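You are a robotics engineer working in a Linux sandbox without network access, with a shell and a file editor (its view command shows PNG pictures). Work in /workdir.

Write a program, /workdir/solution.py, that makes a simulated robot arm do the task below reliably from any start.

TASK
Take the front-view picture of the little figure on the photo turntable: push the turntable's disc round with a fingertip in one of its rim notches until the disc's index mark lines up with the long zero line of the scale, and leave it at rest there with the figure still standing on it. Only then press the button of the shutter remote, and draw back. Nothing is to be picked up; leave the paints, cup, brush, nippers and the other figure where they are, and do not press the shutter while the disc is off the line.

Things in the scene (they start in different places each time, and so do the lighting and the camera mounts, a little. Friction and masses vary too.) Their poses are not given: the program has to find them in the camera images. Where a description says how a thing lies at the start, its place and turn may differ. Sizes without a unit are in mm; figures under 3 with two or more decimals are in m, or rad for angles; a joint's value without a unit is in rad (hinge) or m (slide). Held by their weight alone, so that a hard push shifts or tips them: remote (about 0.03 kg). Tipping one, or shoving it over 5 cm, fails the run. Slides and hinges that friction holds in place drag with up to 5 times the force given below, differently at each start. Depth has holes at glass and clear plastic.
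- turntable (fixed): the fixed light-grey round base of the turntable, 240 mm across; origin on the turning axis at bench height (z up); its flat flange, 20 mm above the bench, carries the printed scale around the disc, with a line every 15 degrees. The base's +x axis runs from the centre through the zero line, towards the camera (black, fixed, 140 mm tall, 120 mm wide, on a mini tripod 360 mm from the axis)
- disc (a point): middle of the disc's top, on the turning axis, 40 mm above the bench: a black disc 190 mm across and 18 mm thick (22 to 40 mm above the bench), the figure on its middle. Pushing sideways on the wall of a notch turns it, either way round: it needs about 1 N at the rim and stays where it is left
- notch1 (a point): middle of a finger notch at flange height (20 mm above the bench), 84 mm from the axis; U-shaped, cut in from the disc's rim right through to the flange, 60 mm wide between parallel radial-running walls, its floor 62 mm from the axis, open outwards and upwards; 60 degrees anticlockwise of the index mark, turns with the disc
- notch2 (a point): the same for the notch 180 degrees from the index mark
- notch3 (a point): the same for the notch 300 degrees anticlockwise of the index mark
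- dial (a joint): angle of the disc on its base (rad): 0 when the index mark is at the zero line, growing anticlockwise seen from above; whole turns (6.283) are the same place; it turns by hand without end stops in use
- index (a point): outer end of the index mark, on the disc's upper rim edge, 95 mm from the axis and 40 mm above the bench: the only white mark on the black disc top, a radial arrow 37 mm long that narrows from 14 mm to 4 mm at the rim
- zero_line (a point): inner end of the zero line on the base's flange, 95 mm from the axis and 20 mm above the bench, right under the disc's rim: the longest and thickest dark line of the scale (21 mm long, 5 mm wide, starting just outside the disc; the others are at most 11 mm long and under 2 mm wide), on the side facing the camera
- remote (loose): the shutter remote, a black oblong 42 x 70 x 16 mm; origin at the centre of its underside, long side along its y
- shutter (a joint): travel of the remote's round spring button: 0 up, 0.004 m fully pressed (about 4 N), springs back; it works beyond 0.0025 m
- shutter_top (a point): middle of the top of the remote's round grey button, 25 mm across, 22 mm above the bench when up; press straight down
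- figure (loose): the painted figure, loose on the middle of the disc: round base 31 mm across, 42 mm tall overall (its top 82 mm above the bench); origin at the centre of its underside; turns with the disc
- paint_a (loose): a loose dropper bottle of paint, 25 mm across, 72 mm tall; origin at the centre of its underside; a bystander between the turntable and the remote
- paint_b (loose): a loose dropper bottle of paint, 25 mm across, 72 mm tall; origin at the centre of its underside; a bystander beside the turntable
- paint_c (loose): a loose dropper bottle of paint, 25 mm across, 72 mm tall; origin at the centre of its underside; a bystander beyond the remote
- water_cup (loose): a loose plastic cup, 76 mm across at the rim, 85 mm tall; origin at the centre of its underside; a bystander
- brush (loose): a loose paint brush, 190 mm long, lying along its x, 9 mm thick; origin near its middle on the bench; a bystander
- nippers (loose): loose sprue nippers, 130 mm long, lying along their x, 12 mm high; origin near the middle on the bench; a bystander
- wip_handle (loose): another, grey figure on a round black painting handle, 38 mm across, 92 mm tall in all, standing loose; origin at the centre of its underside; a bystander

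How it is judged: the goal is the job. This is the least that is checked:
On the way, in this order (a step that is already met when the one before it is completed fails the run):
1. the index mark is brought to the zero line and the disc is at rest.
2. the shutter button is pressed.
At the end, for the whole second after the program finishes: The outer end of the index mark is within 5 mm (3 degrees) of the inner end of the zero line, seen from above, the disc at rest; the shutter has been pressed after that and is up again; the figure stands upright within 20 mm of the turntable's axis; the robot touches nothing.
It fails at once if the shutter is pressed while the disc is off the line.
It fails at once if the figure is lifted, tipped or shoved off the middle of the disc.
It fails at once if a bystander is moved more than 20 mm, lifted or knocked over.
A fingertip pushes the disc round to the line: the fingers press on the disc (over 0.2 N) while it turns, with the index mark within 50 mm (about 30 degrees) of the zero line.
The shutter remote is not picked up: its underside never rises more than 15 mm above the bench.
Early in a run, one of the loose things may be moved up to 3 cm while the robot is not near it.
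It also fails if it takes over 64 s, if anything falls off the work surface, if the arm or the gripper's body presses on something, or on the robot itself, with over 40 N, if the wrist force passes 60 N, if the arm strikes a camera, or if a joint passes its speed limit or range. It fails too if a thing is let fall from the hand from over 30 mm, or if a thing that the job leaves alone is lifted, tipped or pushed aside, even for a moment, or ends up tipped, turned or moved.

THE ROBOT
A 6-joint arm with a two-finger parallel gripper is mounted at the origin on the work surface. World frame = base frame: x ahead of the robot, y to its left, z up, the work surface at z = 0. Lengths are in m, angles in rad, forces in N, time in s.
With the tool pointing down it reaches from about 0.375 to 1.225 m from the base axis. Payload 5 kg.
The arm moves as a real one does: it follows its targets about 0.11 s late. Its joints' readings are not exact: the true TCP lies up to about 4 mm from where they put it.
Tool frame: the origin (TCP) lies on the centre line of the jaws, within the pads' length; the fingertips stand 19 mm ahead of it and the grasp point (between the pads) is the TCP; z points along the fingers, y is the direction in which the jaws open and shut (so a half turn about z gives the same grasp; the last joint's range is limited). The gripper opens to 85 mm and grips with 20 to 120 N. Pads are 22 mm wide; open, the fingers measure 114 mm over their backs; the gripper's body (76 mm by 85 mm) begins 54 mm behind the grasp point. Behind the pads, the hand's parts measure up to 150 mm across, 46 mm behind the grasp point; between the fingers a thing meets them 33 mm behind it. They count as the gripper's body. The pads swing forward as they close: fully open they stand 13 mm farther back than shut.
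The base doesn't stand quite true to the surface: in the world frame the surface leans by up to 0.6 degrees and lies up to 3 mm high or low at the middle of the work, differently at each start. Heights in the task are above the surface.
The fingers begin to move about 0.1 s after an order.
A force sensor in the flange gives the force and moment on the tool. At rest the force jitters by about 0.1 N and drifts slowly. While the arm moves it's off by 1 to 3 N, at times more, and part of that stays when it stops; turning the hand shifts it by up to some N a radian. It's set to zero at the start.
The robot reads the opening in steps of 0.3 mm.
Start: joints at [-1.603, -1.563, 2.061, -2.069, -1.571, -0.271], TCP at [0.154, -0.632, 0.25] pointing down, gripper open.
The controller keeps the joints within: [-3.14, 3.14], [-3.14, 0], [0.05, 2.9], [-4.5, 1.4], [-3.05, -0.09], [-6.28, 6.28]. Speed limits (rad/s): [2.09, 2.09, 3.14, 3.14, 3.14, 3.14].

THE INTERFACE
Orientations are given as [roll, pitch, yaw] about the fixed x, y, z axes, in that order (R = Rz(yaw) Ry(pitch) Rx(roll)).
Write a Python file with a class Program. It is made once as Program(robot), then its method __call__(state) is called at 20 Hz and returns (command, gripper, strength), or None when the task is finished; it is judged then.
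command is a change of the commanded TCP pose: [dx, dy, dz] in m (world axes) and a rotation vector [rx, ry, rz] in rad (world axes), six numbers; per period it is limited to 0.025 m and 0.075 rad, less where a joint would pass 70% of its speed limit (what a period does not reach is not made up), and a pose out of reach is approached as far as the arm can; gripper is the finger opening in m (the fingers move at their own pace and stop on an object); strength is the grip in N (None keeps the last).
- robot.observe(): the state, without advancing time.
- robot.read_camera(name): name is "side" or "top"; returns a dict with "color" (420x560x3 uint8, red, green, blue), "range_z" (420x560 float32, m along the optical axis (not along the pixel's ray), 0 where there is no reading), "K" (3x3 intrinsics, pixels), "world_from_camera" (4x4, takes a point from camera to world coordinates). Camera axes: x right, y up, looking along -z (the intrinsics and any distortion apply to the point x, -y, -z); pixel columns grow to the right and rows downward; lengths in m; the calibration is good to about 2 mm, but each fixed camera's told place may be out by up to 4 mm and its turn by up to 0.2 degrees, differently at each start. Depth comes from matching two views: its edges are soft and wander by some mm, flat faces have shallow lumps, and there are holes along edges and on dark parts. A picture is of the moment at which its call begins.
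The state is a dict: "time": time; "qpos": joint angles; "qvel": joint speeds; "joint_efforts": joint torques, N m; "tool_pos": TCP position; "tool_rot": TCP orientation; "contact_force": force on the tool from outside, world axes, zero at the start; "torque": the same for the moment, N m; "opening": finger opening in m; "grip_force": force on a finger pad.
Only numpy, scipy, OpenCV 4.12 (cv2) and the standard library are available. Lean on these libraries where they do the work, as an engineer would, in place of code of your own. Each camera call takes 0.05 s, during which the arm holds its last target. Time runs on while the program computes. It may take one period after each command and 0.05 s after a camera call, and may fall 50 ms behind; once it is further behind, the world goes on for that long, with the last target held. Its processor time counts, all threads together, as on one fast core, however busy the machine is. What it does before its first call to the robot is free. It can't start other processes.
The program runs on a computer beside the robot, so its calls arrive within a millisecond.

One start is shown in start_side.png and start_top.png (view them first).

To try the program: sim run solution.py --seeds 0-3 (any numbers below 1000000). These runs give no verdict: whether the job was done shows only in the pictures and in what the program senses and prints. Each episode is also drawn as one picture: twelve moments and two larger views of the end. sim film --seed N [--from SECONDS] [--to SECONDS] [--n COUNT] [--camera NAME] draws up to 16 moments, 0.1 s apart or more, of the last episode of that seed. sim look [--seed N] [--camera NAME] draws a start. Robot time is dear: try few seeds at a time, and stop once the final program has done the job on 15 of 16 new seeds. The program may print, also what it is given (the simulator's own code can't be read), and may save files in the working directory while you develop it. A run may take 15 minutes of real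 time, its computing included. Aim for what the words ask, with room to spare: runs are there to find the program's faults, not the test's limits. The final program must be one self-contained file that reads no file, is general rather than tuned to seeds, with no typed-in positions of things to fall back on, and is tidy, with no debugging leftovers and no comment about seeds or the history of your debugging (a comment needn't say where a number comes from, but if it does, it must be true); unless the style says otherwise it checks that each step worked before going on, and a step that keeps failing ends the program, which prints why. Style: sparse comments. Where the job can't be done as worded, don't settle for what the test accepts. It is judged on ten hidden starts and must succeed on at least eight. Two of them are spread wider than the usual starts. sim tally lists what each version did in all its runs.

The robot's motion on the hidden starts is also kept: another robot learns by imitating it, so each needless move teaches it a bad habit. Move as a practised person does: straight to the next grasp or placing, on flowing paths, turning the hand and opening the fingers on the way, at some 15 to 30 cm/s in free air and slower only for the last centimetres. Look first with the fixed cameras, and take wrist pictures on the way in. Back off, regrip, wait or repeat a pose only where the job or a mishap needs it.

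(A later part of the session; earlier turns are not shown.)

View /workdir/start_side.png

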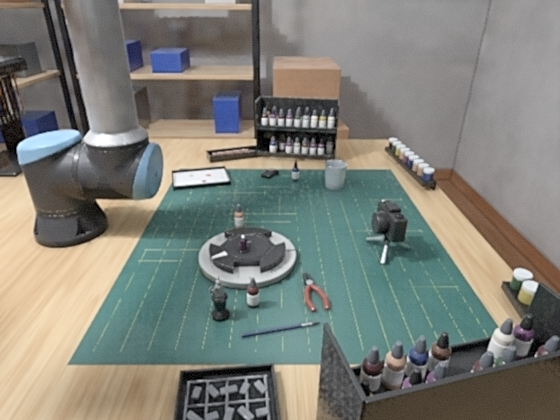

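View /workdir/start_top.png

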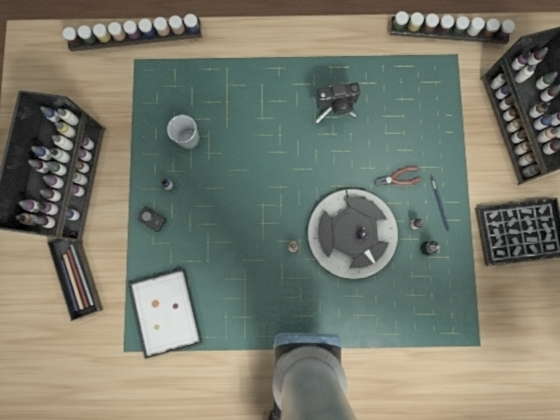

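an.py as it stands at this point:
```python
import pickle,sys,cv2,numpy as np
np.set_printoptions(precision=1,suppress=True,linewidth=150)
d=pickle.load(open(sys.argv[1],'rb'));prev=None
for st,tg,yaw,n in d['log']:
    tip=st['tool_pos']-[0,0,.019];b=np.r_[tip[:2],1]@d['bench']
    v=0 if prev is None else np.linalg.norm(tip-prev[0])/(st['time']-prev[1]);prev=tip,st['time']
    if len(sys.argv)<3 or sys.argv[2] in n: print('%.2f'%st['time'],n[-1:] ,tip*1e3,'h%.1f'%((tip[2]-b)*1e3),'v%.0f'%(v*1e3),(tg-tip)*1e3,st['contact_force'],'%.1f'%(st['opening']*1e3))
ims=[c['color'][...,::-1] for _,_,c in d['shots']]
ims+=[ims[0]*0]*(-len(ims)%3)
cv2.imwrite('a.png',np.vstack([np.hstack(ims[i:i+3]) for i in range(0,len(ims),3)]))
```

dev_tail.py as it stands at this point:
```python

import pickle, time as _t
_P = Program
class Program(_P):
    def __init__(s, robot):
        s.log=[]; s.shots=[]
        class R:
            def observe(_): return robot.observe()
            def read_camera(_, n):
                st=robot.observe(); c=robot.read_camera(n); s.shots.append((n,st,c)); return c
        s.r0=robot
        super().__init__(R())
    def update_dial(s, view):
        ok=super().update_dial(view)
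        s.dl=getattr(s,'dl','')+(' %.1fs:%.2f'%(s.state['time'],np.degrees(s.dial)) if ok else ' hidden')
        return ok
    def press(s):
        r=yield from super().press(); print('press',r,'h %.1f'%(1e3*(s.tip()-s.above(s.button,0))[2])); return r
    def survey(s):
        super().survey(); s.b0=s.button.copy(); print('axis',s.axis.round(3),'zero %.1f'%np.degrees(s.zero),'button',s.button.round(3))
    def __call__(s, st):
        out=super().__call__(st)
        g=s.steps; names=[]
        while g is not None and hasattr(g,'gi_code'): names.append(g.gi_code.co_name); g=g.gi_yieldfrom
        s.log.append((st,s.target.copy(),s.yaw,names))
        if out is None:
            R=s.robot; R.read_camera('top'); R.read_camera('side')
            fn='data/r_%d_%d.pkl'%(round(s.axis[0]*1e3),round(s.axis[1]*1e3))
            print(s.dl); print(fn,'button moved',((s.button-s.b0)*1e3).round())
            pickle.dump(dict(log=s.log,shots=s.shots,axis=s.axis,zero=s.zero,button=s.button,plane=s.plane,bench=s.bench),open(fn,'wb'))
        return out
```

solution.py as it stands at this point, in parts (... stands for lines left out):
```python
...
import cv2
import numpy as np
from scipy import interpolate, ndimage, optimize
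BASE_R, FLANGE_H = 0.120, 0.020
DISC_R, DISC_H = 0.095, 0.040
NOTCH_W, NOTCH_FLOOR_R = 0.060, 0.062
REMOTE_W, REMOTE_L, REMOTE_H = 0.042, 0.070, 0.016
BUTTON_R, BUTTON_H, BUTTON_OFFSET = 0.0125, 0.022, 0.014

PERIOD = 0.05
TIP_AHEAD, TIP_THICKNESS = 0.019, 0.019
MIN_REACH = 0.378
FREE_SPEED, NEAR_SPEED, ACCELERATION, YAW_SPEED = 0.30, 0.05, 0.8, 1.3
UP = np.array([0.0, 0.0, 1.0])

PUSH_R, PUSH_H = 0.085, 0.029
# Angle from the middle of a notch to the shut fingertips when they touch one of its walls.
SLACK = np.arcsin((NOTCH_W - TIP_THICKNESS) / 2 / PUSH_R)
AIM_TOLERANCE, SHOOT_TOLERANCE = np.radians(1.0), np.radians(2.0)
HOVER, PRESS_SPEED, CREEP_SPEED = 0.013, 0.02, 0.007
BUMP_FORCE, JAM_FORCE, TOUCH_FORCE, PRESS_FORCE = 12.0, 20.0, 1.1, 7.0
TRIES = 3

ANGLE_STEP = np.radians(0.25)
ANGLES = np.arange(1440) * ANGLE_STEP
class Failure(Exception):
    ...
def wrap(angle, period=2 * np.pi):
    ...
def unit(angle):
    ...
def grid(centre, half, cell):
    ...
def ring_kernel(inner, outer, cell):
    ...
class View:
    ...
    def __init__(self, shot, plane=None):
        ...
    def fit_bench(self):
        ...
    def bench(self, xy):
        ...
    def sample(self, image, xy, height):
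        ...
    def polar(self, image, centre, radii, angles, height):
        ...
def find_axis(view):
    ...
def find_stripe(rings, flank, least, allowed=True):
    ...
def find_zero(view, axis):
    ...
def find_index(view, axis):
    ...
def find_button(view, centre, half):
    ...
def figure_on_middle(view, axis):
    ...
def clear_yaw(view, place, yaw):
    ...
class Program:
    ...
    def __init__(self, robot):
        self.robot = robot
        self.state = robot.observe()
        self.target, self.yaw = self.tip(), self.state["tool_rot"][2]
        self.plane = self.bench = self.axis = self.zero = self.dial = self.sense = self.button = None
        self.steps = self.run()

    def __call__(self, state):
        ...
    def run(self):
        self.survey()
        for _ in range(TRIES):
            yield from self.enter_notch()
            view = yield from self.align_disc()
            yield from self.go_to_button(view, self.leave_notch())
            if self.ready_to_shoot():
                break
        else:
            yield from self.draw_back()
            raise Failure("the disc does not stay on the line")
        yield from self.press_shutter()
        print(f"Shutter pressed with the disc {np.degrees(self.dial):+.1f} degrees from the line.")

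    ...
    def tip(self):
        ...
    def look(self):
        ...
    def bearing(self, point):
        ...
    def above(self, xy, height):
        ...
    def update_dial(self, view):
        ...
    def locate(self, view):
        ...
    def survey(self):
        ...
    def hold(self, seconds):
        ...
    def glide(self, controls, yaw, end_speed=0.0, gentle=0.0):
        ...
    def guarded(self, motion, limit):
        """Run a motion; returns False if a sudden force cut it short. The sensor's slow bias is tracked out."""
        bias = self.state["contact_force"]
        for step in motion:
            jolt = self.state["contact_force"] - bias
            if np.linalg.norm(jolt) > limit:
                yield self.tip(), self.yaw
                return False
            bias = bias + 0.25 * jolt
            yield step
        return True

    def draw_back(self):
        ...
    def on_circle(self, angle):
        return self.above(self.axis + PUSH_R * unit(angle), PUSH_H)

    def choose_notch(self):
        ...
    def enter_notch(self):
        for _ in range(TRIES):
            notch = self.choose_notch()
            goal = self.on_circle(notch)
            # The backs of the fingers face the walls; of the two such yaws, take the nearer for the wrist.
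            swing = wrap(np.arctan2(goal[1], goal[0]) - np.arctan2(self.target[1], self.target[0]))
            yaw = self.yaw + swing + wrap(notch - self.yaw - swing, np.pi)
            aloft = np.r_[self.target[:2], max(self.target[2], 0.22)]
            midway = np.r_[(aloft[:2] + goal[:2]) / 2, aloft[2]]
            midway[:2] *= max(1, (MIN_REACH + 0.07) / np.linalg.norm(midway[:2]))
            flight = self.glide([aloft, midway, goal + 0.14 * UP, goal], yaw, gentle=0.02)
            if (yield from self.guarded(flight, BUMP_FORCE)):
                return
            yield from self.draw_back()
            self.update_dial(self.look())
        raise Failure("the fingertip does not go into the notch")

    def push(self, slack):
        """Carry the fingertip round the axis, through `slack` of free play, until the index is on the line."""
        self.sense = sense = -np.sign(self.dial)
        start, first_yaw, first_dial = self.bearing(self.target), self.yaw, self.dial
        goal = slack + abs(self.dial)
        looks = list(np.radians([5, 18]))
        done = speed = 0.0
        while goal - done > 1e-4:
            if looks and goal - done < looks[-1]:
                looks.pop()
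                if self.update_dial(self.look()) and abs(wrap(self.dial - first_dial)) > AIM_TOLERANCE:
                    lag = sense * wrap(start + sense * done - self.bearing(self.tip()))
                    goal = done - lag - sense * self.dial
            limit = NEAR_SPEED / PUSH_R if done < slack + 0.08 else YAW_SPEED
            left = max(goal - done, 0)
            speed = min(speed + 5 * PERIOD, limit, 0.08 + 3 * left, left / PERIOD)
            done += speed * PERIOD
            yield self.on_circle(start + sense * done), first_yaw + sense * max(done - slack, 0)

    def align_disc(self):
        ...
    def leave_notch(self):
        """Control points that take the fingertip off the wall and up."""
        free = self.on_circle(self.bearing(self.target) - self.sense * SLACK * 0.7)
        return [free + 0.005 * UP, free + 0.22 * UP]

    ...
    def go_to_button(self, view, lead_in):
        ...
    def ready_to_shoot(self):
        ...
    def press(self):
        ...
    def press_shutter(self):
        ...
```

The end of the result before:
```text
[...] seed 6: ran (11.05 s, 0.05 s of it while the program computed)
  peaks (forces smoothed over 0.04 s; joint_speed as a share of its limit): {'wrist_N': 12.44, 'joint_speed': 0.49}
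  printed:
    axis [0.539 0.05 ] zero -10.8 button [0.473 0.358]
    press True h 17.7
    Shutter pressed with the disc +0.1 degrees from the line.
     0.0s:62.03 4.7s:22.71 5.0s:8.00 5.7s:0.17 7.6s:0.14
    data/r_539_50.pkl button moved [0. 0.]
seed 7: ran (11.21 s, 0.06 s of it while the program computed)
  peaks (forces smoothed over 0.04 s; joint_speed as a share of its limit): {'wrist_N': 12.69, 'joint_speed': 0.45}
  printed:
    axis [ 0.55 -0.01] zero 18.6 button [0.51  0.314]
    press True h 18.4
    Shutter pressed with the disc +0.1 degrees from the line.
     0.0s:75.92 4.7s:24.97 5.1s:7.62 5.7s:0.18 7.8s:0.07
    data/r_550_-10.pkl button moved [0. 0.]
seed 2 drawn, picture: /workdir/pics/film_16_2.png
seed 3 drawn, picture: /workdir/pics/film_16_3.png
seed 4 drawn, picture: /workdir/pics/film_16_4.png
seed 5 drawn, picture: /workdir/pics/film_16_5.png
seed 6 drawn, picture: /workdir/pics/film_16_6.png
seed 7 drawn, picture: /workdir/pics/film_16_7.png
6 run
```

```bash
cd /workdir; python3 an.py data/r_515_-15.pkl | tail -62; python3 an.py data/r_564_23.pkl press; python3 an.py data/r_515_-15.pkl x; sim film --seed 5 --from 6.2 --to 7.7 --n 16
```

View /workdir/pics/film_16_5.png

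```text
4.17 ['guarded'] [491.8 -97.1  30.6] h29.4 v101 [-16.1   6.3  -0.4] [ 5. -2.  2.] -0.0
4.22 ['guarded'] [486.8 -95.4  30.6] h29.4 v107 [-15.9   7.4  -0.4] [ 6.5 -2.5  2.6] -0.0
4.27 ['guarded'] [481.7 -93.4  30.7] h29.4 v109 [-15.5   8.4  -0.4] [ 5.1 -2.2  2. ] -0.0
4.32 ['guarded'] [476.8 -91.1  30.7] h29.4 v109 [-14.9   9.4  -0.4] [ 4.2 -4.2  2.9] -0.0
4.37 ['guarded'] [471.9 -88.5  30.7] h29.4 v110 [-14.3  10.3  -0.4] [ 6.6 -4.7  3.2] -0.0
4.42 ['guarded'] [467.3 -85.5  30.7] h29.4 v110 [-13.7  11.2  -0.4] [ 5.1 -4.3  3.4] -0.0
4.47 ['guarded'] [462.9 -82.3  30.7] h29.4 v110 [-12.9  12.1  -0.4] [ 2.7 -3.8  3.9] -0.0
4.52 ['guarded'] [458.6 -78.8  30.8] h29.4 v110 [-12.1  12.9  -0.4] [ 1.7 -6.   4.7] -0.0
4.57 ['guarded'] [454.6 -75.   30.8] h29.4 v110 [-11.3  13.6  -0.4] [ 1.5 -6.8  5.7] -0.0
4.62 ['guarded'] [450.9 -71.   30.8] h29.4 v110 [-10.4  14.3  -0.3] [ 0.8 -7.   6.5] -0.0
4.67 ['guarded'] [447.4 -66.7  30.8] h29.4 v111 [-9.4 15.  -0.3] [-0.5 -8.2  7.4] -0.0
4.72 ['guarded'] [444.1 -62.2  30.8] h29.4 v111 [-8.4 15.6 -0.3] [-3.6 -8.8 10.7] -0.0
4.77 ['guarded'] [441.2 -57.5  30.8] h29.4 v111 [-7.3 16.  -0.3] [-6.9 -9.9 11.9] -0.0
4.82 ['guarded'] [438.6 -52.6  30.8] h29.3 v111 [-6.2 16.5 -0.2] [-8.1 -9.4 11.8] -0.0
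4.87 ['guarded'] [436.2 -47.6  30.8] h29.3 v111 [-5.1 16.8 -0.2] [-11.5  -9.3  16.5] -0.0
4.92 ['guarded'] [434.3 -42.4  30.8] h29.3 v110 [-4.  17.1 -0.2] [-12.   -9.3  17.9] -0.0
4.97 ['guarded'] [432.7 -37.1  30.8] h29.2 v111 [-2.8 17.3 -0.1] [-15.1  -8.3  21.6] -0.0
5.02 ['guarded'] [431.4 -31.7  30.8] h29.2 v112 [-1.6 17.4 -0.1] [-15.8  -7.5  24.3] 0.0
5.07 ['guarded'] [430.4 -26.2  30.8] h29.1 v112 [-0.4 17.4  0. ] [-17.9  -6.3  28.6] 0.0
5.12 ['guarded'] [429.8 -20.6  30.8] h29.1 v112 [ 0.8 17.3  0.1] [-19.   -5.3  31.9] 0.0
5.17 ['guarded'] [429.6 -15.   30.7] h29.0 v112 [ 1.9 16.8  0.1] [-20.   -5.3  35.2] 0.0
5.22 ['guarded'] [429.7  -9.4  30.7] h29.0 v112 [ 2.8 15.5  0.1] [-22.2  -4.   37.7] 0.0
5.27 ['guarded'] [430.1  -4.   30.7] h28.9 v109 [ 3.5 14.2  0.2] [-23.6  -1.2  38.6] 0.0
5.37 ['guarded'] [431.4   4.   30.8] h28.9 v81 [3.4 9.6 0.2] [-22.4   0.7  38.1] 0.0
5.42 ['guarded'] [432.1   7.   30.8] h28.9 v61 [3.9 9.5 0.2] [-22.3   1.7  39.7] 0.0
5.47 ['guarded'] [433.   10.3  30.8] h28.9 v68 [4.  8.7 0.2] [-23.5   3.8  39.8] 0.0
5.52 ['guarded'] [434.   13.5  30.8] h28.8 v67 [3.9 7.5 0.2] [-24.1   4.7  41.3] 0.0
5.57 ['guarded'] [435.   16.4  30.8] h28.8 v61 [3.7 6.3 0.2] [-22.7   4.8  41.4] 0.0
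5.62 ['guarded'] [436.   18.9  30.8] h28.8 v54 [3.5 5.2 0.2] [-22.9   6.1  41.1] 0.0
5.67 ['guarded'] [436.9  21.   30.8] h28.8 v47 [3.2 4.3 0.2] [-23.4   6.6  41.5] 0.0
5.77 ['guarded'] [438.3  23.9  30.8] h28.8 v32 [2.4 2.4 0.2] [-22.7   8.1  42.2] 0.0
5.82 ['guarded'] [438.7  24.9  30.8] h28.8 v22 [2.4 2.3 0.2] [-23.    7.4  43.2] 0.0
5.87 ['guarded'] [439.3  25.9  30.8] h28.8 v22 [2.3 2.  0.2] [-22.8   8.3  42.8] 0.0
5.92 ['guarded'] [439.8  26.9  30.8] h28.8 v22 [2.2 1.7 0.2] [-23.    9.1  42.6] 0.0
5.97 ['guarded'] [440.2  27.7  30.8] h28.8 v20 [2.  1.3 0.2] [-23.1   9.3  42.3] 0.0
6.02 ['guarded'] [440.7  28.5  30.8] h28.8 v17 [1.8 1.  0.2] [-22.4  10.1  41.7] 0.0
6.07 ['guarded'] [441.   29.1  30.9] h28.8 v15 [1.7 0.7 0.2] [-22.    9.4  42.1] 0.0
6.12 ['guarded'] [441.4  29.7  30.9] h28.8 v13 [1.5 0.4 0.2] [-22.1  10.6  41.3] 0.0
6.17 ['hold'] [441.6  30.1  30.9] h28.8 v11 [ 1.2 -0.1  0.2] [-22.   10.5  42.1] 0.0
6.22 ['hold'] [441.8  30.5  30.9] h28.8 v8 [ 1.  -0.4  0.2] [-22.3  10.6  42. ] 0.0
6.27 ['hold'] [442.   30.7  30.9] h28.8 v4 [ 0.9 -0.6  0.2] [-22.1  11.   41.6] 0.0
6.32 ['guarded'] [442.   30.7  30.9] h28.8 v2 [ 0.5 -1.4  0.7] [-22.5  10.8  41.6] 0.0
6.42 ['guarded'] [442.   30.7  30.9] h28.8 v0 [-0.2 -2.7  3.1] [-21.   11.3  40.3] 0.0
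6.47 ['guarded'] [441.8  30.5  31.1] h29.1 v7 [0. 0. 0.] [-12.9  13.2  26.2] 0.0
6.52 ['glide'] [442.   29.5  32.1] h30.1 v28 [-0.1  1.  -0. ] [ 5.6 -5.8  0.4] 0.0
6.57 ['glide'] [442.1  29.6  32.3] h30.2 v5 [-0.3  1.   2.7] [ 5.8 -5.1 -0.1] 0.0
6.62 ['glide'] [441.9  30.   32.1] h30.1 v11 [-0.1  0.5  7.8] [ 5.4 -4.9 -1.4] 0.0
6.67 ['glide'] [441.7  30.3  33.2] h31.2 v23 [ 0.1  0.2 13.5] [ 6.4 -4.7 -0.9] 0.0
6.72 ['glide'] [441.6  30.5  36.1] h34.0 v56 [ 0.2  0.  19.5] [ 4.9 -5.5 -0.6] 0.0
6.77 ['glide'] [441.6  30.5  40.8] h38.7 v94 [ 0.3 -0.  25.5] [ 4.1 -5.7 -2. ] 0.0
6.82 ['glide'] [441.6  30.5  47.4] h45.4 v133 [ 0.2 -0.  31.6] [ 5.1 -4.9 -1.9] 0.0
6.87 ['glide'] [441.7  30.5  56. ] h53.9 v172 [ 0.2 -0.  37.2] [ 5.6 -3.3 -3.3] 0.0
6.92 ['glide'] [441.8  30.5  66.5] h64.5 v211 [ 0.1  0.  39.4] [ 5.4 -4.9 -2.5] 0.0
6.97 ['glide'] [441.9  30.5  78.7] h76.7 v244 [-0.1  0.1 37.9] [ 5.4 -4.7 -2.3] 0.0
7.02 ['glide'] [442.1  30.4  91.5] h89.5 v256 [-0.3  0.1 33.9] [ 7.  -5.2 -0.4] 0.0
7.07 ['glide'] [442.3  30.4 103.7] h101.7 v243 [-0.5  0.1 28.6] [ 5.  -5.4  0.7] 0.0
7.12 ['glide'] [442.4  30.4 114.4] h112.4 v215 [-0.5  0.2 22.8] [ 4.2 -6.3  0.8] 0.0
7.17 ['glide'] [442.4  30.4 123.4] h121.3 v179 [-0.5  0.1 16.7] [ 3.8 -4.3  1.6] 0.0
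7.22 ['glide'] [442.3  30.4 130.4] h128.4 v141 [-0.5  0.1 10.7] [ 5.3 -5.4  1.2] 0.0
7.27 ['hold'] [442.3  30.4 135.5] h133.4 v102 [-0.4  0.1  5.6] [ 6.3 -5.9  1.3] 0.0
7.32 ['hold'] [442.2  30.4 138.7] h136.6 v63 [-0.4  0.1  2.4] [ 5.1 -4.6  1.2] 0.0
7.37 ['run'] [442.1  30.4 140.2] h138.2 v31 [-0.3  0.1  0.9] [ 5.9 -4.9  0.1] 0.0
8.43 ['press'] [495.7 330.9  43.9] h42.6 v119 [ 0.3  0.6 -8.6] [-2.4 -2.  -0.6] 0.0
8.53 ['press'] [495.6 331.3  37.7] h36.3 v62 [ 0.3  0.2 -3.3] [-2.8 -1.6 -0.4] 0.0
8.57 ['press'] [495.7 331.4  36.4] h35.1 v26 [ 0.2  0.1 -3.1] [-3.3 -1.6 -0.6] 0.0
8.62 ['press'] [495.8 331.4  35.4] h34.0 v21 [ 0.1  0.1 -3. ] [-3.3 -1.8  0.3] 0.0
8.68 ['press'] [495.9 331.5  34.4] h33.0 v20 [ 0.  0. -3.] [-3.1 -1.   0.7] 0.0
8.72 ['press'] [495.9 331.5  33.4] h32.1 v20 [ 0.   0.  -3.1] [-2.7 -1.6 -0.4] 0.0
8.78 ['press'] [495.9 331.5  32.4] h31.1 v20 [ 0.   0.  -3.1] [-3.3 -1.8  0.4] 0.0
8.82 ['press'] [495.9 331.5  31.4] h30.1 v20 [ 0.   0.  -3.1] [-3.1 -1.9  0.3] 0.0
8.88 ['press'] [495.9 331.5  30.4] h29.1 v20 [ 0.   0.  -3.1] [-3.  -1.6  0.1] 0.0
8.93 ['press'] [495.9 331.5  29.4] h28.1 v20 [ 0.   0.  -3.1] [-3.4 -1.3  0.1] 0.0
8.97 ['press'] [495.9 331.5  28.4] h27.1 v20 [-0.  -0.  -3.1] [-3.  -1.6  0.5] 0.0
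9.03 ['press'] [495.9 331.5  27.4] h26.1 v20 [ 0.  -0.  -3.1] [-3.8 -1.7  0.3] 0.0
9.07 ['press'] [495.9 331.5  26.4] h25.1 v20 [-0.   0.  -3.1] [-3.8 -1.4  0.6] 0.0
9.12 ['press'] [495.9 331.5  25.4] h24.1 v20 [ 0.   0.  -3.1] [-3.  -1.8  0.3] 0.0
9.18 ['press'] [495.9 331.5  24.4] h23.1 v20 [ 0.  -0.  -3.1] [-3.2 -1.4  0. ] 0.0
9.22 ['press'] [495.9 331.5  23.4] h22.1 v20 [-0.   0.  -3.1] [-2.7 -1.6 -0.7] 0.0
9.28 ['press'] [495.9 331.5  22.4] h21.1 v20 [ 0.   0.  -2.4] [-3.2 -1.7  1.3] 0.0
9.32 ['press'] [496.  331.5  21.5] h20.2 v19 [-0.  -0.  -1.9] [-3.5 -1.6  2.1] 0.0
9.38 ['press'] [496.  331.5  20.7] h19.4 v15 [-0.  -0.  -1.5] [-4.1 -1.4  2.9] 0.0
9.43 ['press'] [496.  331.5  20.2] h18.9 v11 [-0.  -0.  -1.3] [-4.3 -1.4  3.4] 0.0
9.47 ['press'] [496.  331.5  19.8] h18.5 v8 [-0.1 -0.  -1.2] [-4.1 -1.6  3.6] -0.0
9.53 ['press'] [496.  331.5  19.4] h18.1 v7 [-0.1 -0.  -1.2] [-4.7 -2.1  3.7] -0.0
9.57 ['press'] [496.  331.5  19.1] h17.8 v7 [-0.1 -0.  -1.2] [-4.5 -2.1  3.9] -0.0
9.62 ['press'] [496.  331.5  18.8] h17.4 v7 [-0.1 -0.  -1.2] [-5.  -2.1  4.8] -0.0
9.68 ['press'] [496.1 331.5  18.5] h17.1 v6 [0. 0. 0.] [-6.2 -2.  11.3] 0.0
picture: /workdir/pics/part_0_5.png
```

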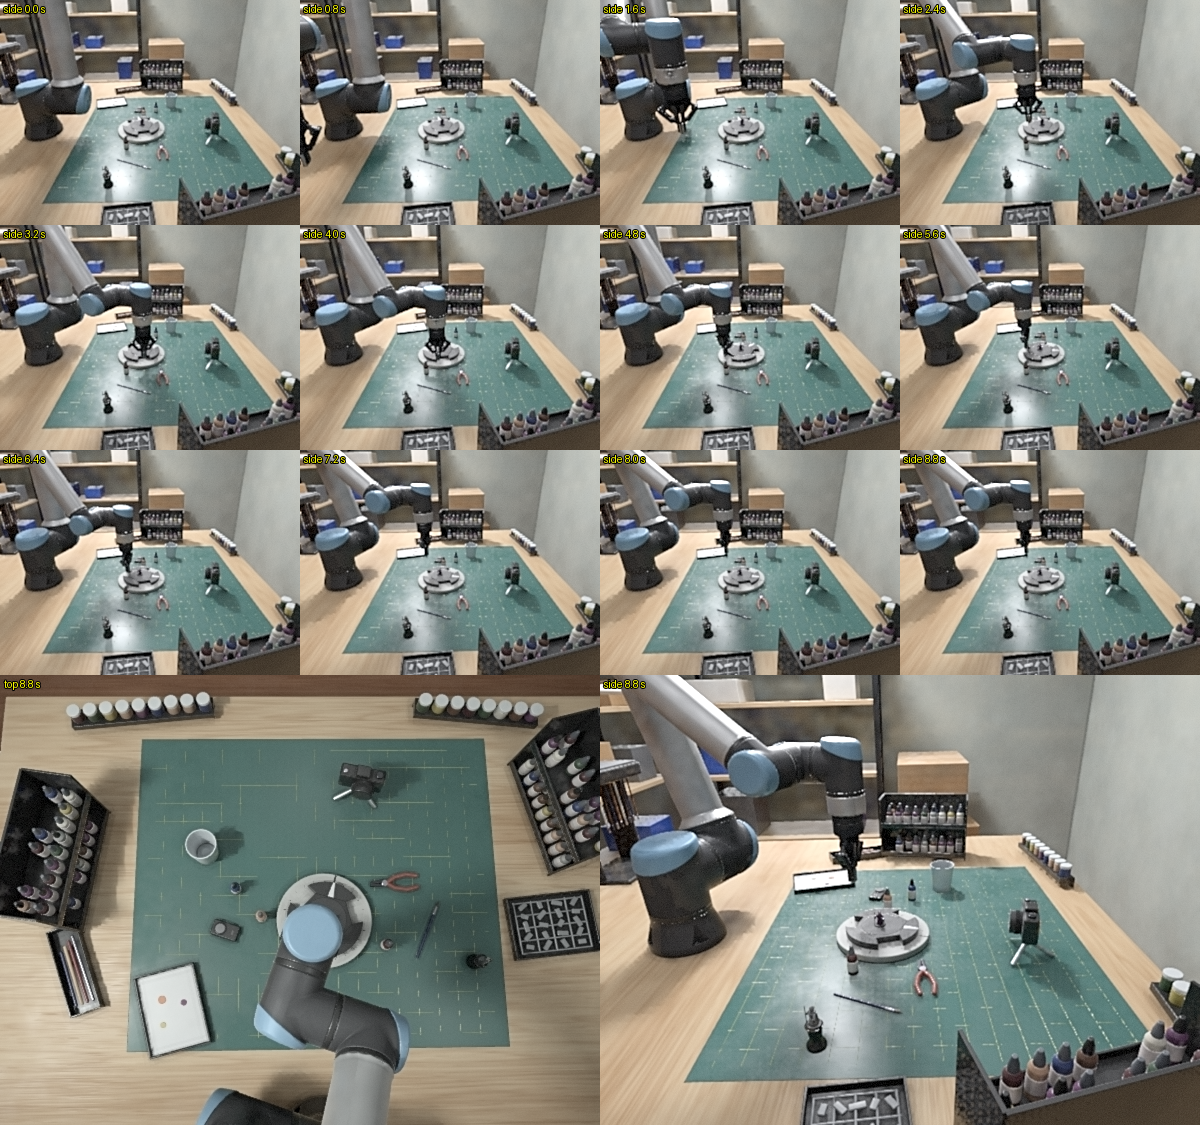

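```bash
cd /workdir; cat > an2.py <<'E'
import pickle,sys,glob
from solution import *
np.set_printoptions(precision=1,suppress=True,linewidth=150)
for fn in sys.argv[1:]:
    d=pickle.load(open(fn,'rb'));L=d['log'];print(fn)
    k=[i for i,l in enumerate(L) if 'hold' in l[3] and 'align_disc' in l[3]][-1]
    j=next(i for i in range(k,len(L)) if L[i][0]['tool_pos'][2]>L[k][0]['tool_pos'][2]+.012)
    a=L[k][0];F=a['contact_force']-np.mean([L[i][0]['contact_force'] for i in range(j+3,j+9)],0);T=a['torque']-np.mean([L[i][0]['torque'] for i in range(j+3,j+9)],0)
    r=a['tool_pos'][:2]-d['axis'];r/=np.linalg.norm(r);B=np.array([[*r,0],[-r[1],r[0],0],[0,0,1]])
    print(' F rad,tan,z',B@F,'T',B@T*1e3)
    for n,st,c in d['shots'][2:5]:
        v=View(c,d['plane']);ix=find_index(v,d['axis']);p=st['tool_pos'][:2]-d['axis']
        print('  offs %.1f'%np.degrees(wrap(np.arctan2(p[1],p[0])-ix-np.pi)),end='')
    t=View(d['shots'][0][2]);s=View(d['shots'][1][2]);a=find_axis(s)
    print('\n  side-top axis',None if a is None else (a-d['axis'])*1e3,'bench',1e3*t.bench(d['axis']),1e3*s.bench(d['axis']))
    P=[l for l in L if 'press' in l[3]]
E
python3 an2.py data/r_*.pkl
python3 - <<'E'
import pickle,cv2,numpy as np
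d=pickle.load(open('/workdir/data/r_515_-15.pkl','rb'))
c=d['shots'][-1][2]['color'][...,::-1]
cv2.imwrite('/workdir/b.png',cv2.resize(c[100:290,190:340],None,fx=5,fy=5,interpolation=cv2.INTER_CUBIC))
E
```

View /workdir/b.png

View /workdir/pics/part_0_5.png

```text
data/r_507_-37.pkl
 F rad,tan,z [-4.9 -5.5  0.7] T [-1189.1  1413.     96.1]
  offs 8.7  offs 8.4  offs 8.5
  side-top axis [ 0.4 -0.7] bench -0.788819931625728 4.314658368146104
data/r_515_-15.pkl
 F rad,tan,z [31.6  0.8 41.4] T [  -24.5 -8975.6   274.1]
  offs -16.5  offs -16.4  offs -16.3
  side-top axis [ 1.  -2.3] bench 4.725914648228831 0.678287390443856
data/r_536_-94.pkl
 F rad,tan,z [1.1 1.  0.7] T [ 421.3 -401.9   22.7]
  offs -14.0  offs -13.4  offs -13.2
  side-top axis [-2.7 -7.5] bench 3.9709701018517967 5.217299596135565
data/r_539_50.pkl
 F rad,tan,z [2.  2.7 1.1] T [ 787.8 -767.8   50. ]
  offs -14.4  offs -14.5  offs -14.5
  side-top axis [3.  4.8] bench 5.652978894423947 2.8096655078509056
data/r_550_-10.pkl
 F rad,tan,z [0.7 0.7 0.1] T [ 238.  -271.4   19.1]
  offs -14.1  offs -14.4  offs -14.5
  side-top axis [-2.2 -0.8] bench -1.5751393325928003 3.183523395305007
data/r_564_23.pkl
 F rad,tan,z [2.3 2.3 1.9] T [ 617.8 -522.2   32.8]
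  offs -16.1  offs -14.9  offs -14.3
  side-top axis [-2.7  5.1] bench 2.235640097777287 -2.122664652531005
data/r_595_-10.pkl
 F rad,tan,z [ 0.1 -4.2  0.8] T [-806.1 -401.2  -30.7]
  offs 13.5  offs 14.1  offs 14.4
  side-top axis [ 4.6 -7.9] bench 0.20818494180467606 -2.518433144628758
data/r_610_10.pkl
 F rad,tan,z [1.7 1.2 1.5] T [ 424.1 -380.6   21.9]
  offs -15.7  offs -15.4  offs -15.1
  side-top axis [0.4 0.8] bench -3.2323980841978153 -5.249672867313877
```

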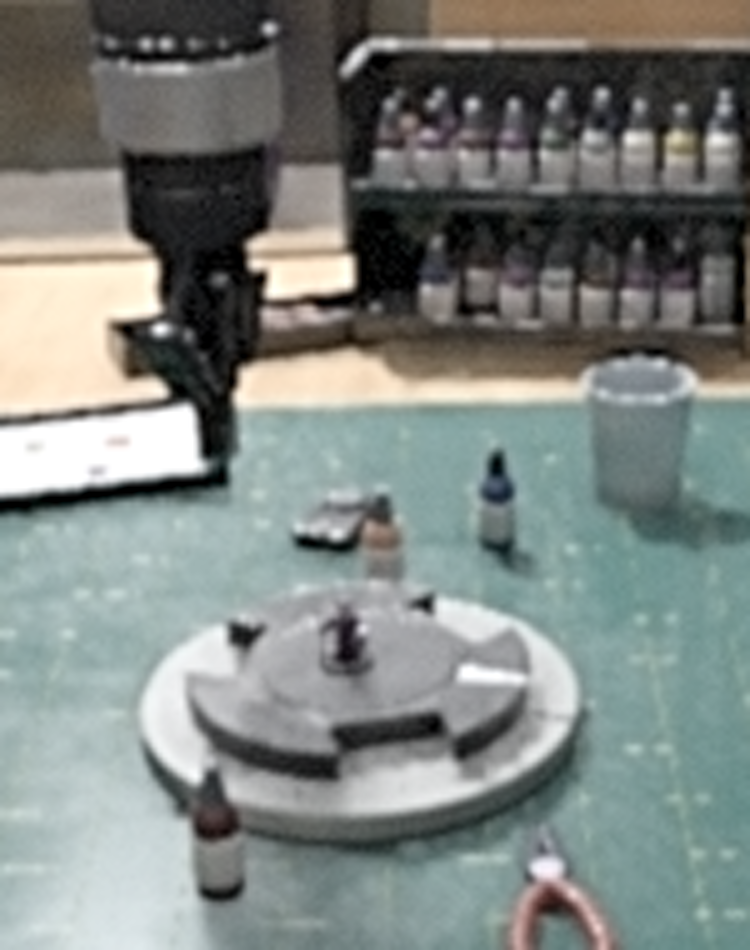

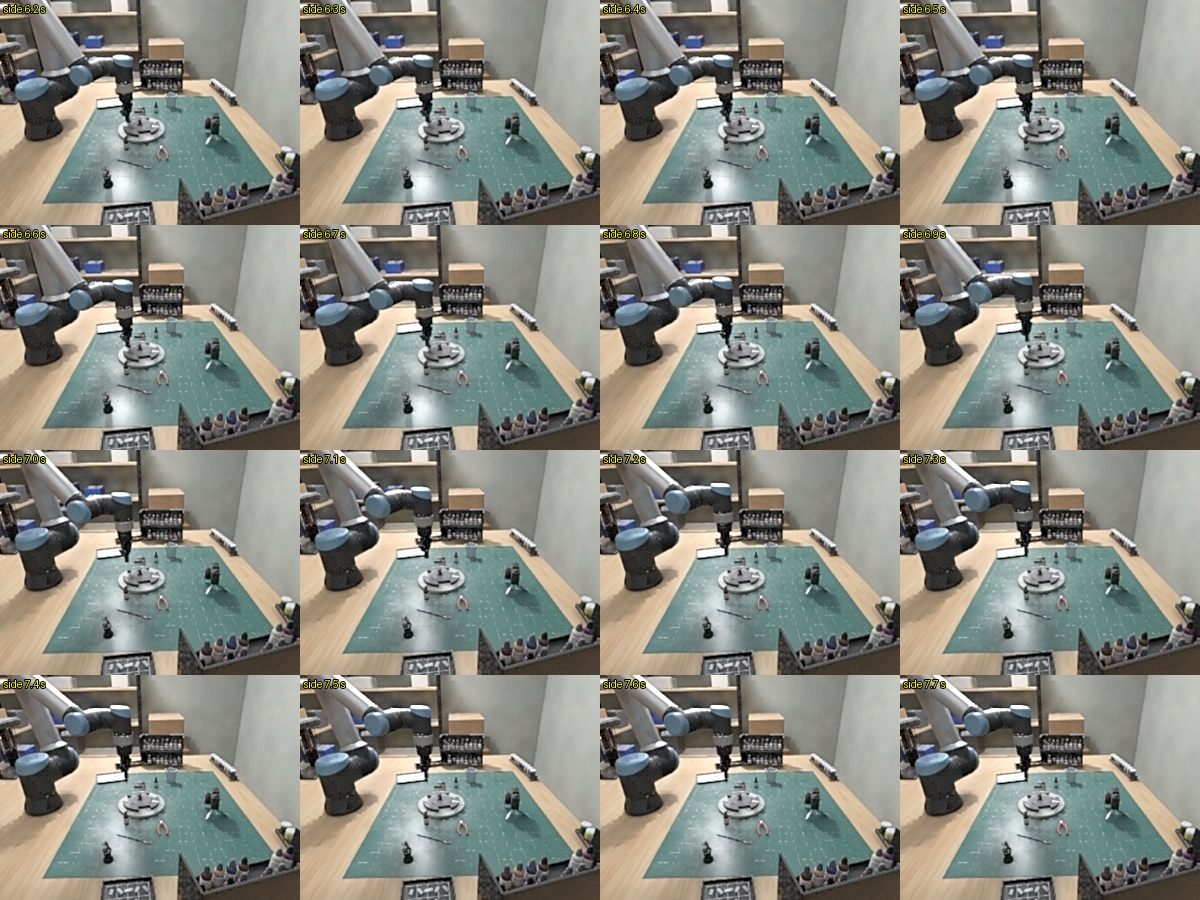

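```bash
cd /workdir; cat solution.py > exp.py; cat >> exp.py <<'E'

_P=Program
class Program(_P):
    def run(s):
        s.survey()
        yield from s.enter_notch()
        yield from s.hold(.3)
        f0=s.state['contact_force'][2]
        while s.state['contact_force'][2]-f0<3: yield s.target-0.0003*UP,s.yaw
        z0=s.tip()[2]; print('flange at h',(z0-s.above(s.target[:2],0)[2])*1e3)
        yield s.tip()+.002*UP,s.yaw
        sense=-np.sign(s.dial); disc=s.zero+s.dial+np.pi; y0=s.yaw-disc
        def pt(a,h): return np.r_[s.axis+PUSH_R*unit(a),z0+(h-20)/1e3]
        for h in (22,24,26,27,28,29,30,32,34,36,38):
            yield from s.glide([pt(disc+sense*.1,h)],y0+disc)
            a=disc+sense*.1
            while sense*(a-disc)<np.radians(20):
                a+=sense*.02; yield pt(a,h),y0+disc
            yield from s.hold(.3)
            s.update_dial(s.look()); disc=disc+wrap(s.zero+s.dial+np.pi-disc)
            o=abs(wrap(s.bearing(s.tip())-disc))
            print(h,'dial %.1f offs %.1f half %.1f'%(np.degrees(s.dial),np.degrees(o),30-85*np.sin(o)),s.state['contact_force'].round(1))
            yield from s.glide([pt(disc+sense*.1,h)],s.yaw)
        yield from s.draw_back()
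E
sim run exp.py --seeds 5; python3 an.py data/r_515_-15.pkl push | head -30
```

```text
seed 5: ran (23.87 s, 0.07 s of it while the program computed)
  peaks (forces smoothed over 0.04 s; joint_speed as a share of its limit): {'wrist_N': 14.8, 'joint_speed': 0.32}
  printed:
    flange at h 15.879130023026978
    22 dial 107.0 offs 9.6 half 15.8 [ 6.5  6.3 -1.7]
    24 dial 96.6 offs 10.0 half 15.3 [ 9.   6.  -1.5]
    26 dial 86.6 offs 10.3 half 14.7 [ 9.5  3.4 -1.3]
    27 dial 77.0 offs 10.7 half 14.2 [11.1  1.9 -1.6]
    28 dial 68.0 offs 11.2 half 13.5 [10.7 -0.  -1.3]
    29 dial 59.5 offs 11.6 half 12.9 [10.6 -2.  -0.2]
    30 dial 51.3 offs 12.0 half 12.3 [10.7 -3.3 -1. ]
    32 dial 43.8 offs 12.8 half 11.2 [ 9.5 -4.6 -0.8]
    34 dial 39.8 offs 16.4 half 6.0 [ 9.1 -5.6 -1.5]
    36 dial 36.1 offs 16.6 half 5.7 [10.1 -6.5 -3.2]
    38 dial 32.3 offs 16.7 half 5.6 [ 7.1 -6.7 -1.1]
seed 5 drawn, picture: /workdir/pics/film_17_5.png
1 run
```

```bash
cd /workdir; python3 - <<'E'
s=open('solution.py').read()
def rep(a,b):
    global s
    assert s.count(a)==1,a
    s=s.replace(a,b)
rep("0.019, 0.019","0.019, 0.029")
rep("PUSH_R, PUSH_H = 0.085, 0.029\n","""# Deep enough that the ledge on the fingers' backs, 7 mm above their tips, is below the disc's top.
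PUSH_R, PUSH_H = 0.087, 0.0255
""")
rep("TRIES = 3\n","""# Outward and upward: the loads at which the pushing fingertip gives way, and how far it may.
GIVE_FORCE, GIVE_LIMIT = np.array([22.0, 7.0]), np.array([0.004, 0.007])
TRIES = 3
""")
rep("        self.steps = self.run()","        self.give = np.zeros(2)\n        self.steps = self.run()")
rep("self.above(self.axis + PUSH_R * unit(angle), PUSH_H)","self.above(self.axis + (PUSH_R + self.give[0]) * unit(angle), PUSH_H + self.give[1])")
rep("""            jolt = self.state["contact_force"] - bias
            if np.linalg.norm(jolt) > limit:
                yield self.tip(), self.yaw
                return False
            bias = bias + 0.25 * jolt
""","""            jolt = self.state["contact_force"] - bias
            rising = step[0][2] > self.target[2] + 0.0005
            if np.linalg.norm(jolt) > limit and not rising:
                yield self.tip(), self.yaw
                return False
            bias = bias + (1 if rising else 0.25) * jolt
""")
rep("""                return
            yield from self.draw_back()
            self.update_dial""","""                return
            short = self.target[2] - goal[2]
            if short < 0.006:
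                # So deep down it is the flange that was touched.
                self.give[1] += short + 0.004
                return
            yield from self.draw_back()
            self.update_dial""")
rep("""        done = speed = 0.0
        while goal - done > 1e-4:
""","""        rest = self.state["contact_force"]
        done = speed = 0.0
        while goal - done > 1e-4:
            load = self.state["contact_force"] - rest
            pinched = np.array([load[:2] @ unit(start + sense * done), load[2]]) > GIVE_FORCE
            self.give = np.where(pinched & (self.give < GIVE_LIMIT), self.give + 0.0003, self.give)
""")
rep("done < slack + 0.08","done < slack + 0.1")
rep("SLACK * 0.7)","SLACK)")
open('solution.py','w').write(s)
t=open('dev_tail.py').read()
t=t.replace("print(s.dl);","print(s.dl,'give',s.give*1e3);")
open('dev_tail.py','w').write(t)
E
rm data/r_*; cat solution.py dev_tail.py > dev.py; sim run dev.py --seeds 4-5;  sim run dev.py --seeds 8-13; python3 an2.py data/r_*
```

```text
seed 4: ran (12.25 s, 0.1 s of it while the program computed)
  peaks (forces smoothed over 0.04 s; joint_speed as a share of its limit): {'wrist_N': 14.31, 'joint_speed': 0.5}
  printed:
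    axis [ 0.507 -0.037] zero -19.3 button [0.485 0.373]
    press True h 18.9
    Shutter pressed with the disc -0.0 degrees from the line.
     0.0s:-126.27 5.7s:-23.30 6.0s:-7.67 6.7s:-0.11 8.8s:-0.05 give [0. 0.]
    data/r_507_-37.pkl button moved [0. 0.]
seed 5: ran (11.72 s, 0.12 s of it while the program computed)
  peaks (forces smoothed over 0.04 s; joint_speed as a share of its limit): {'wrist_N': 12.95, 'joint_speed': 0.49}
  printed:
    axis [ 0.515 -0.015] zero -15.8 button [0.497 0.245]
    press True h 14.4
    Shutter pressed with the disc -0.0 degrees from the line.
     0.0s:117.83 5.2s:26.09 5.6s:8.02 6.3s:0.07 8.1s:-0.01 give [0. 0.]
    data/r_515_-15.pkl button moved [0. 0.]
seed 4 drawn, picture: /workdir/pics/film_19_4.png
seed 5 drawn, picture: /workdir/pics/film_19_5.png
2 run
seed 8: ran (11.77 s, 0.07 s of it while the program computed)
  peaks (forces smoothed over 0.04 s; joint_speed as a share of its limit): {'wrist_N': 10.58, 'joint_speed': 0.46}
  printed:
    axis [ 0.559 -0.006] zero 10.5 button [0.545 0.334]
    press True h 18.0
    Shutter pressed with the disc -0.0 degrees from the line.
     0.0s:104.81 5.1s:26.15 5.6s:6.52 6.2s:-0.03 8.3s:-0.00 give [0. 0.]
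    data/r_559_-6.pkl button moved [0. 0.]
seed 9: ran (12.77 s, 0.12 s of it while the program computed)
  peaks (forces smoothed over 0.04 s; joint_speed as a share of its limit): {'wrist_N': 11.65, 'joint_speed': 0.45}
  printed:
    axis [ 0.528 -0.017] zero 12.4 button [0.568 0.375]
    press True h 15.1
    Shutter pressed with the disc -0.7 degrees from the line.
     0.0s:145.55 5.9s:25.65 6.3s:6.77 6.9s:-0.40 9.1s:-0.66 give [0. 0.]
    data/r_528_-17.pkl button moved [0. 0.]
seed 10: ran (12.24 s, 0.09 s of it while the program computed)
  peaks (forces smoothed over 0.04 s; joint_speed as a share of its limit): {'wrist_N': 13.67, 'joint_speed': 0.49}
  printed:
    axis [ 0.574 -0.099] zero -16.5 button [0.53  0.313]
    press True h 13.5
    Shutter pressed with the disc +0.0 degrees from the line.
     0.0s:-85.08 5.3s:-24.90 5.7s:-7.00 6.3s:0.05 8.5s:0.00 give [0. 0.]
    data/r_574_-99.pkl button moved [2. 0.]
seed 11: ran (12.99 s, 0.09 s of it while the program computed)
  peaks (forces smoothed over 0.04 s; joint_speed as a share of its limit): {'wrist_N': 13.7, 'joint_speed': 0.49}
  printed:
    axis [0.566 0.058] zero 7.5 button [0.49  0.332]
    press True h 13.8
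    Shutter pressed with the disc -0.4 degrees from the line.
     0.0s:-149.81 6.3s:-21.94 6.7s:-7.45 7.3s:-0.48 9.2s:-0.39 give [0. 0.]
    data/r_566_58.pkl button moved [0. 0.]
seed 12: ran (11.16 s, 0.06 s of it while the program computed)
  peaks (forces smoothed over 0.04 s; joint_speed as a share of its limit): {'wrist_N': 13.5, 'joint_speed': 0.49}
  printed:
    axis [0.514 0.114] zero -21.2 button [0.456 0.448]
    press True h 16.2
    Shutter pressed with the disc -0.2 degrees from the line.
     0.0s:51.99 4.6s:26.66 5.0s:5.97 5.6s:-0.13 7.6s:-0.18 give [0. 0.]
    data/r_514_114.pkl button moved [0. 0.]
seed 13: ran (12.2 s, 0.05 s of it while the program computed)
  peaks (forces smoothed over 0.04 s; joint_speed as a share of its limit): {'wrist_N': 13.86, 'joint_speed': 0.48}
  printed:
    axis [ 0.565 -0.084] zero -20.5 button [0.575 0.286]
    press True h 14.9
    Shutter pressed with the disc -0.2 degrees from the line.
     0.0s:144.91 5.5s:27.17 6.0s:6.11 6.5s:-0.19 8.6s:-0.22 give [0. 0.]
    data/r_565_-84.pkl button moved [0. 0.]
seed 8 drawn, picture: /workdir/pics/film_25_8.png
seed 9 drawn, picture: /workdir/pics/film_25_9.png
seed 10 drawn, picture: /workdir/pics/film_25_10.png
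seed 11 drawn, picture: /workdir/pics/film_25_11.png
seed 12 drawn, picture: /workdir/pics/film_25_12.png
seed 13 drawn, picture: /workdir/pics/film_25_13.png
6 run
data/r_507_-37.pkl
 F rad,tan,z [-4.6 -6.   0.8] T [-1160.3  1418.     95.9]
  offs 8.3  offs 8.1  offs 8.2
  side-top axis [ 0.4 -0.7] bench -0.788819931625728 4.314658368146104
data/r_514_114.pkl
 F rad,tan,z [-1.4  1.3 -2.2] T [465.7 418.2 -12.1]
  offs -11.6  offs -10.9  offs -10.6
  side-top axis [-6.7  0.2] bench 0.923171344088858 1.3938102948962436
data/r_515_-15.pkl
 F rad,tan,z [3.1 2.7 4.7] T [ 750.3 -842.4   33.2]
  offs -12.1  offs -12.3  offs -12.3
  side-top axis [ 1.  -2.3] bench 4.725914648228831 0.678287390443856
data/r_528_-17.pkl
 F rad,tan,z [-0.3 -0.9  0.3] T [ 143.5 -155.7   11.2]
  offs -13.7  offs -12.7  offs -12.2
  side-top axis [-7.7 -3.2] bench 1.632102254108543 0.92146367543017
data/r_559_-6.pkl
 F rad,tan,z [ 0.5  0.6 -0.5] T [  84.5 -151.9    2.1]
  offs -14.1  offs -14.0  offs -13.9
  side-top axis [-0.8 -3.8] bench -1.1477667742000306 -1.7880406660192565
data/r_565_-84.pkl
 F rad,tan,z [0.6 0.7 0.3] T [ 342.8 -110.9    8.4]
  offs -12.3  offs -11.6  offs -11.3
  side-top axis [-4.  -4.2] bench 4.0248285753972635 3.06001703317139
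data/r_566_58.pkl
 F rad,tan,z [-7.9 -4.7  3.8] T [-1211.8  1984.4   113.3]
  offs 9.5  offs 9.7  offs 10.2
  side-top axis [5.1 4. ] bench 1.5299919735684793 -1.12565995871702
data/r_574_-99.pkl
 F rad,tan,z [-4.1 -3.5  1.3] T [-859.1 1206.2   91.2]
  offs 10.2  offs 10.0  offs 9.9
  side-top axis [0.3 0.6] bench 7.622177819499889 5.4204055974682035
```

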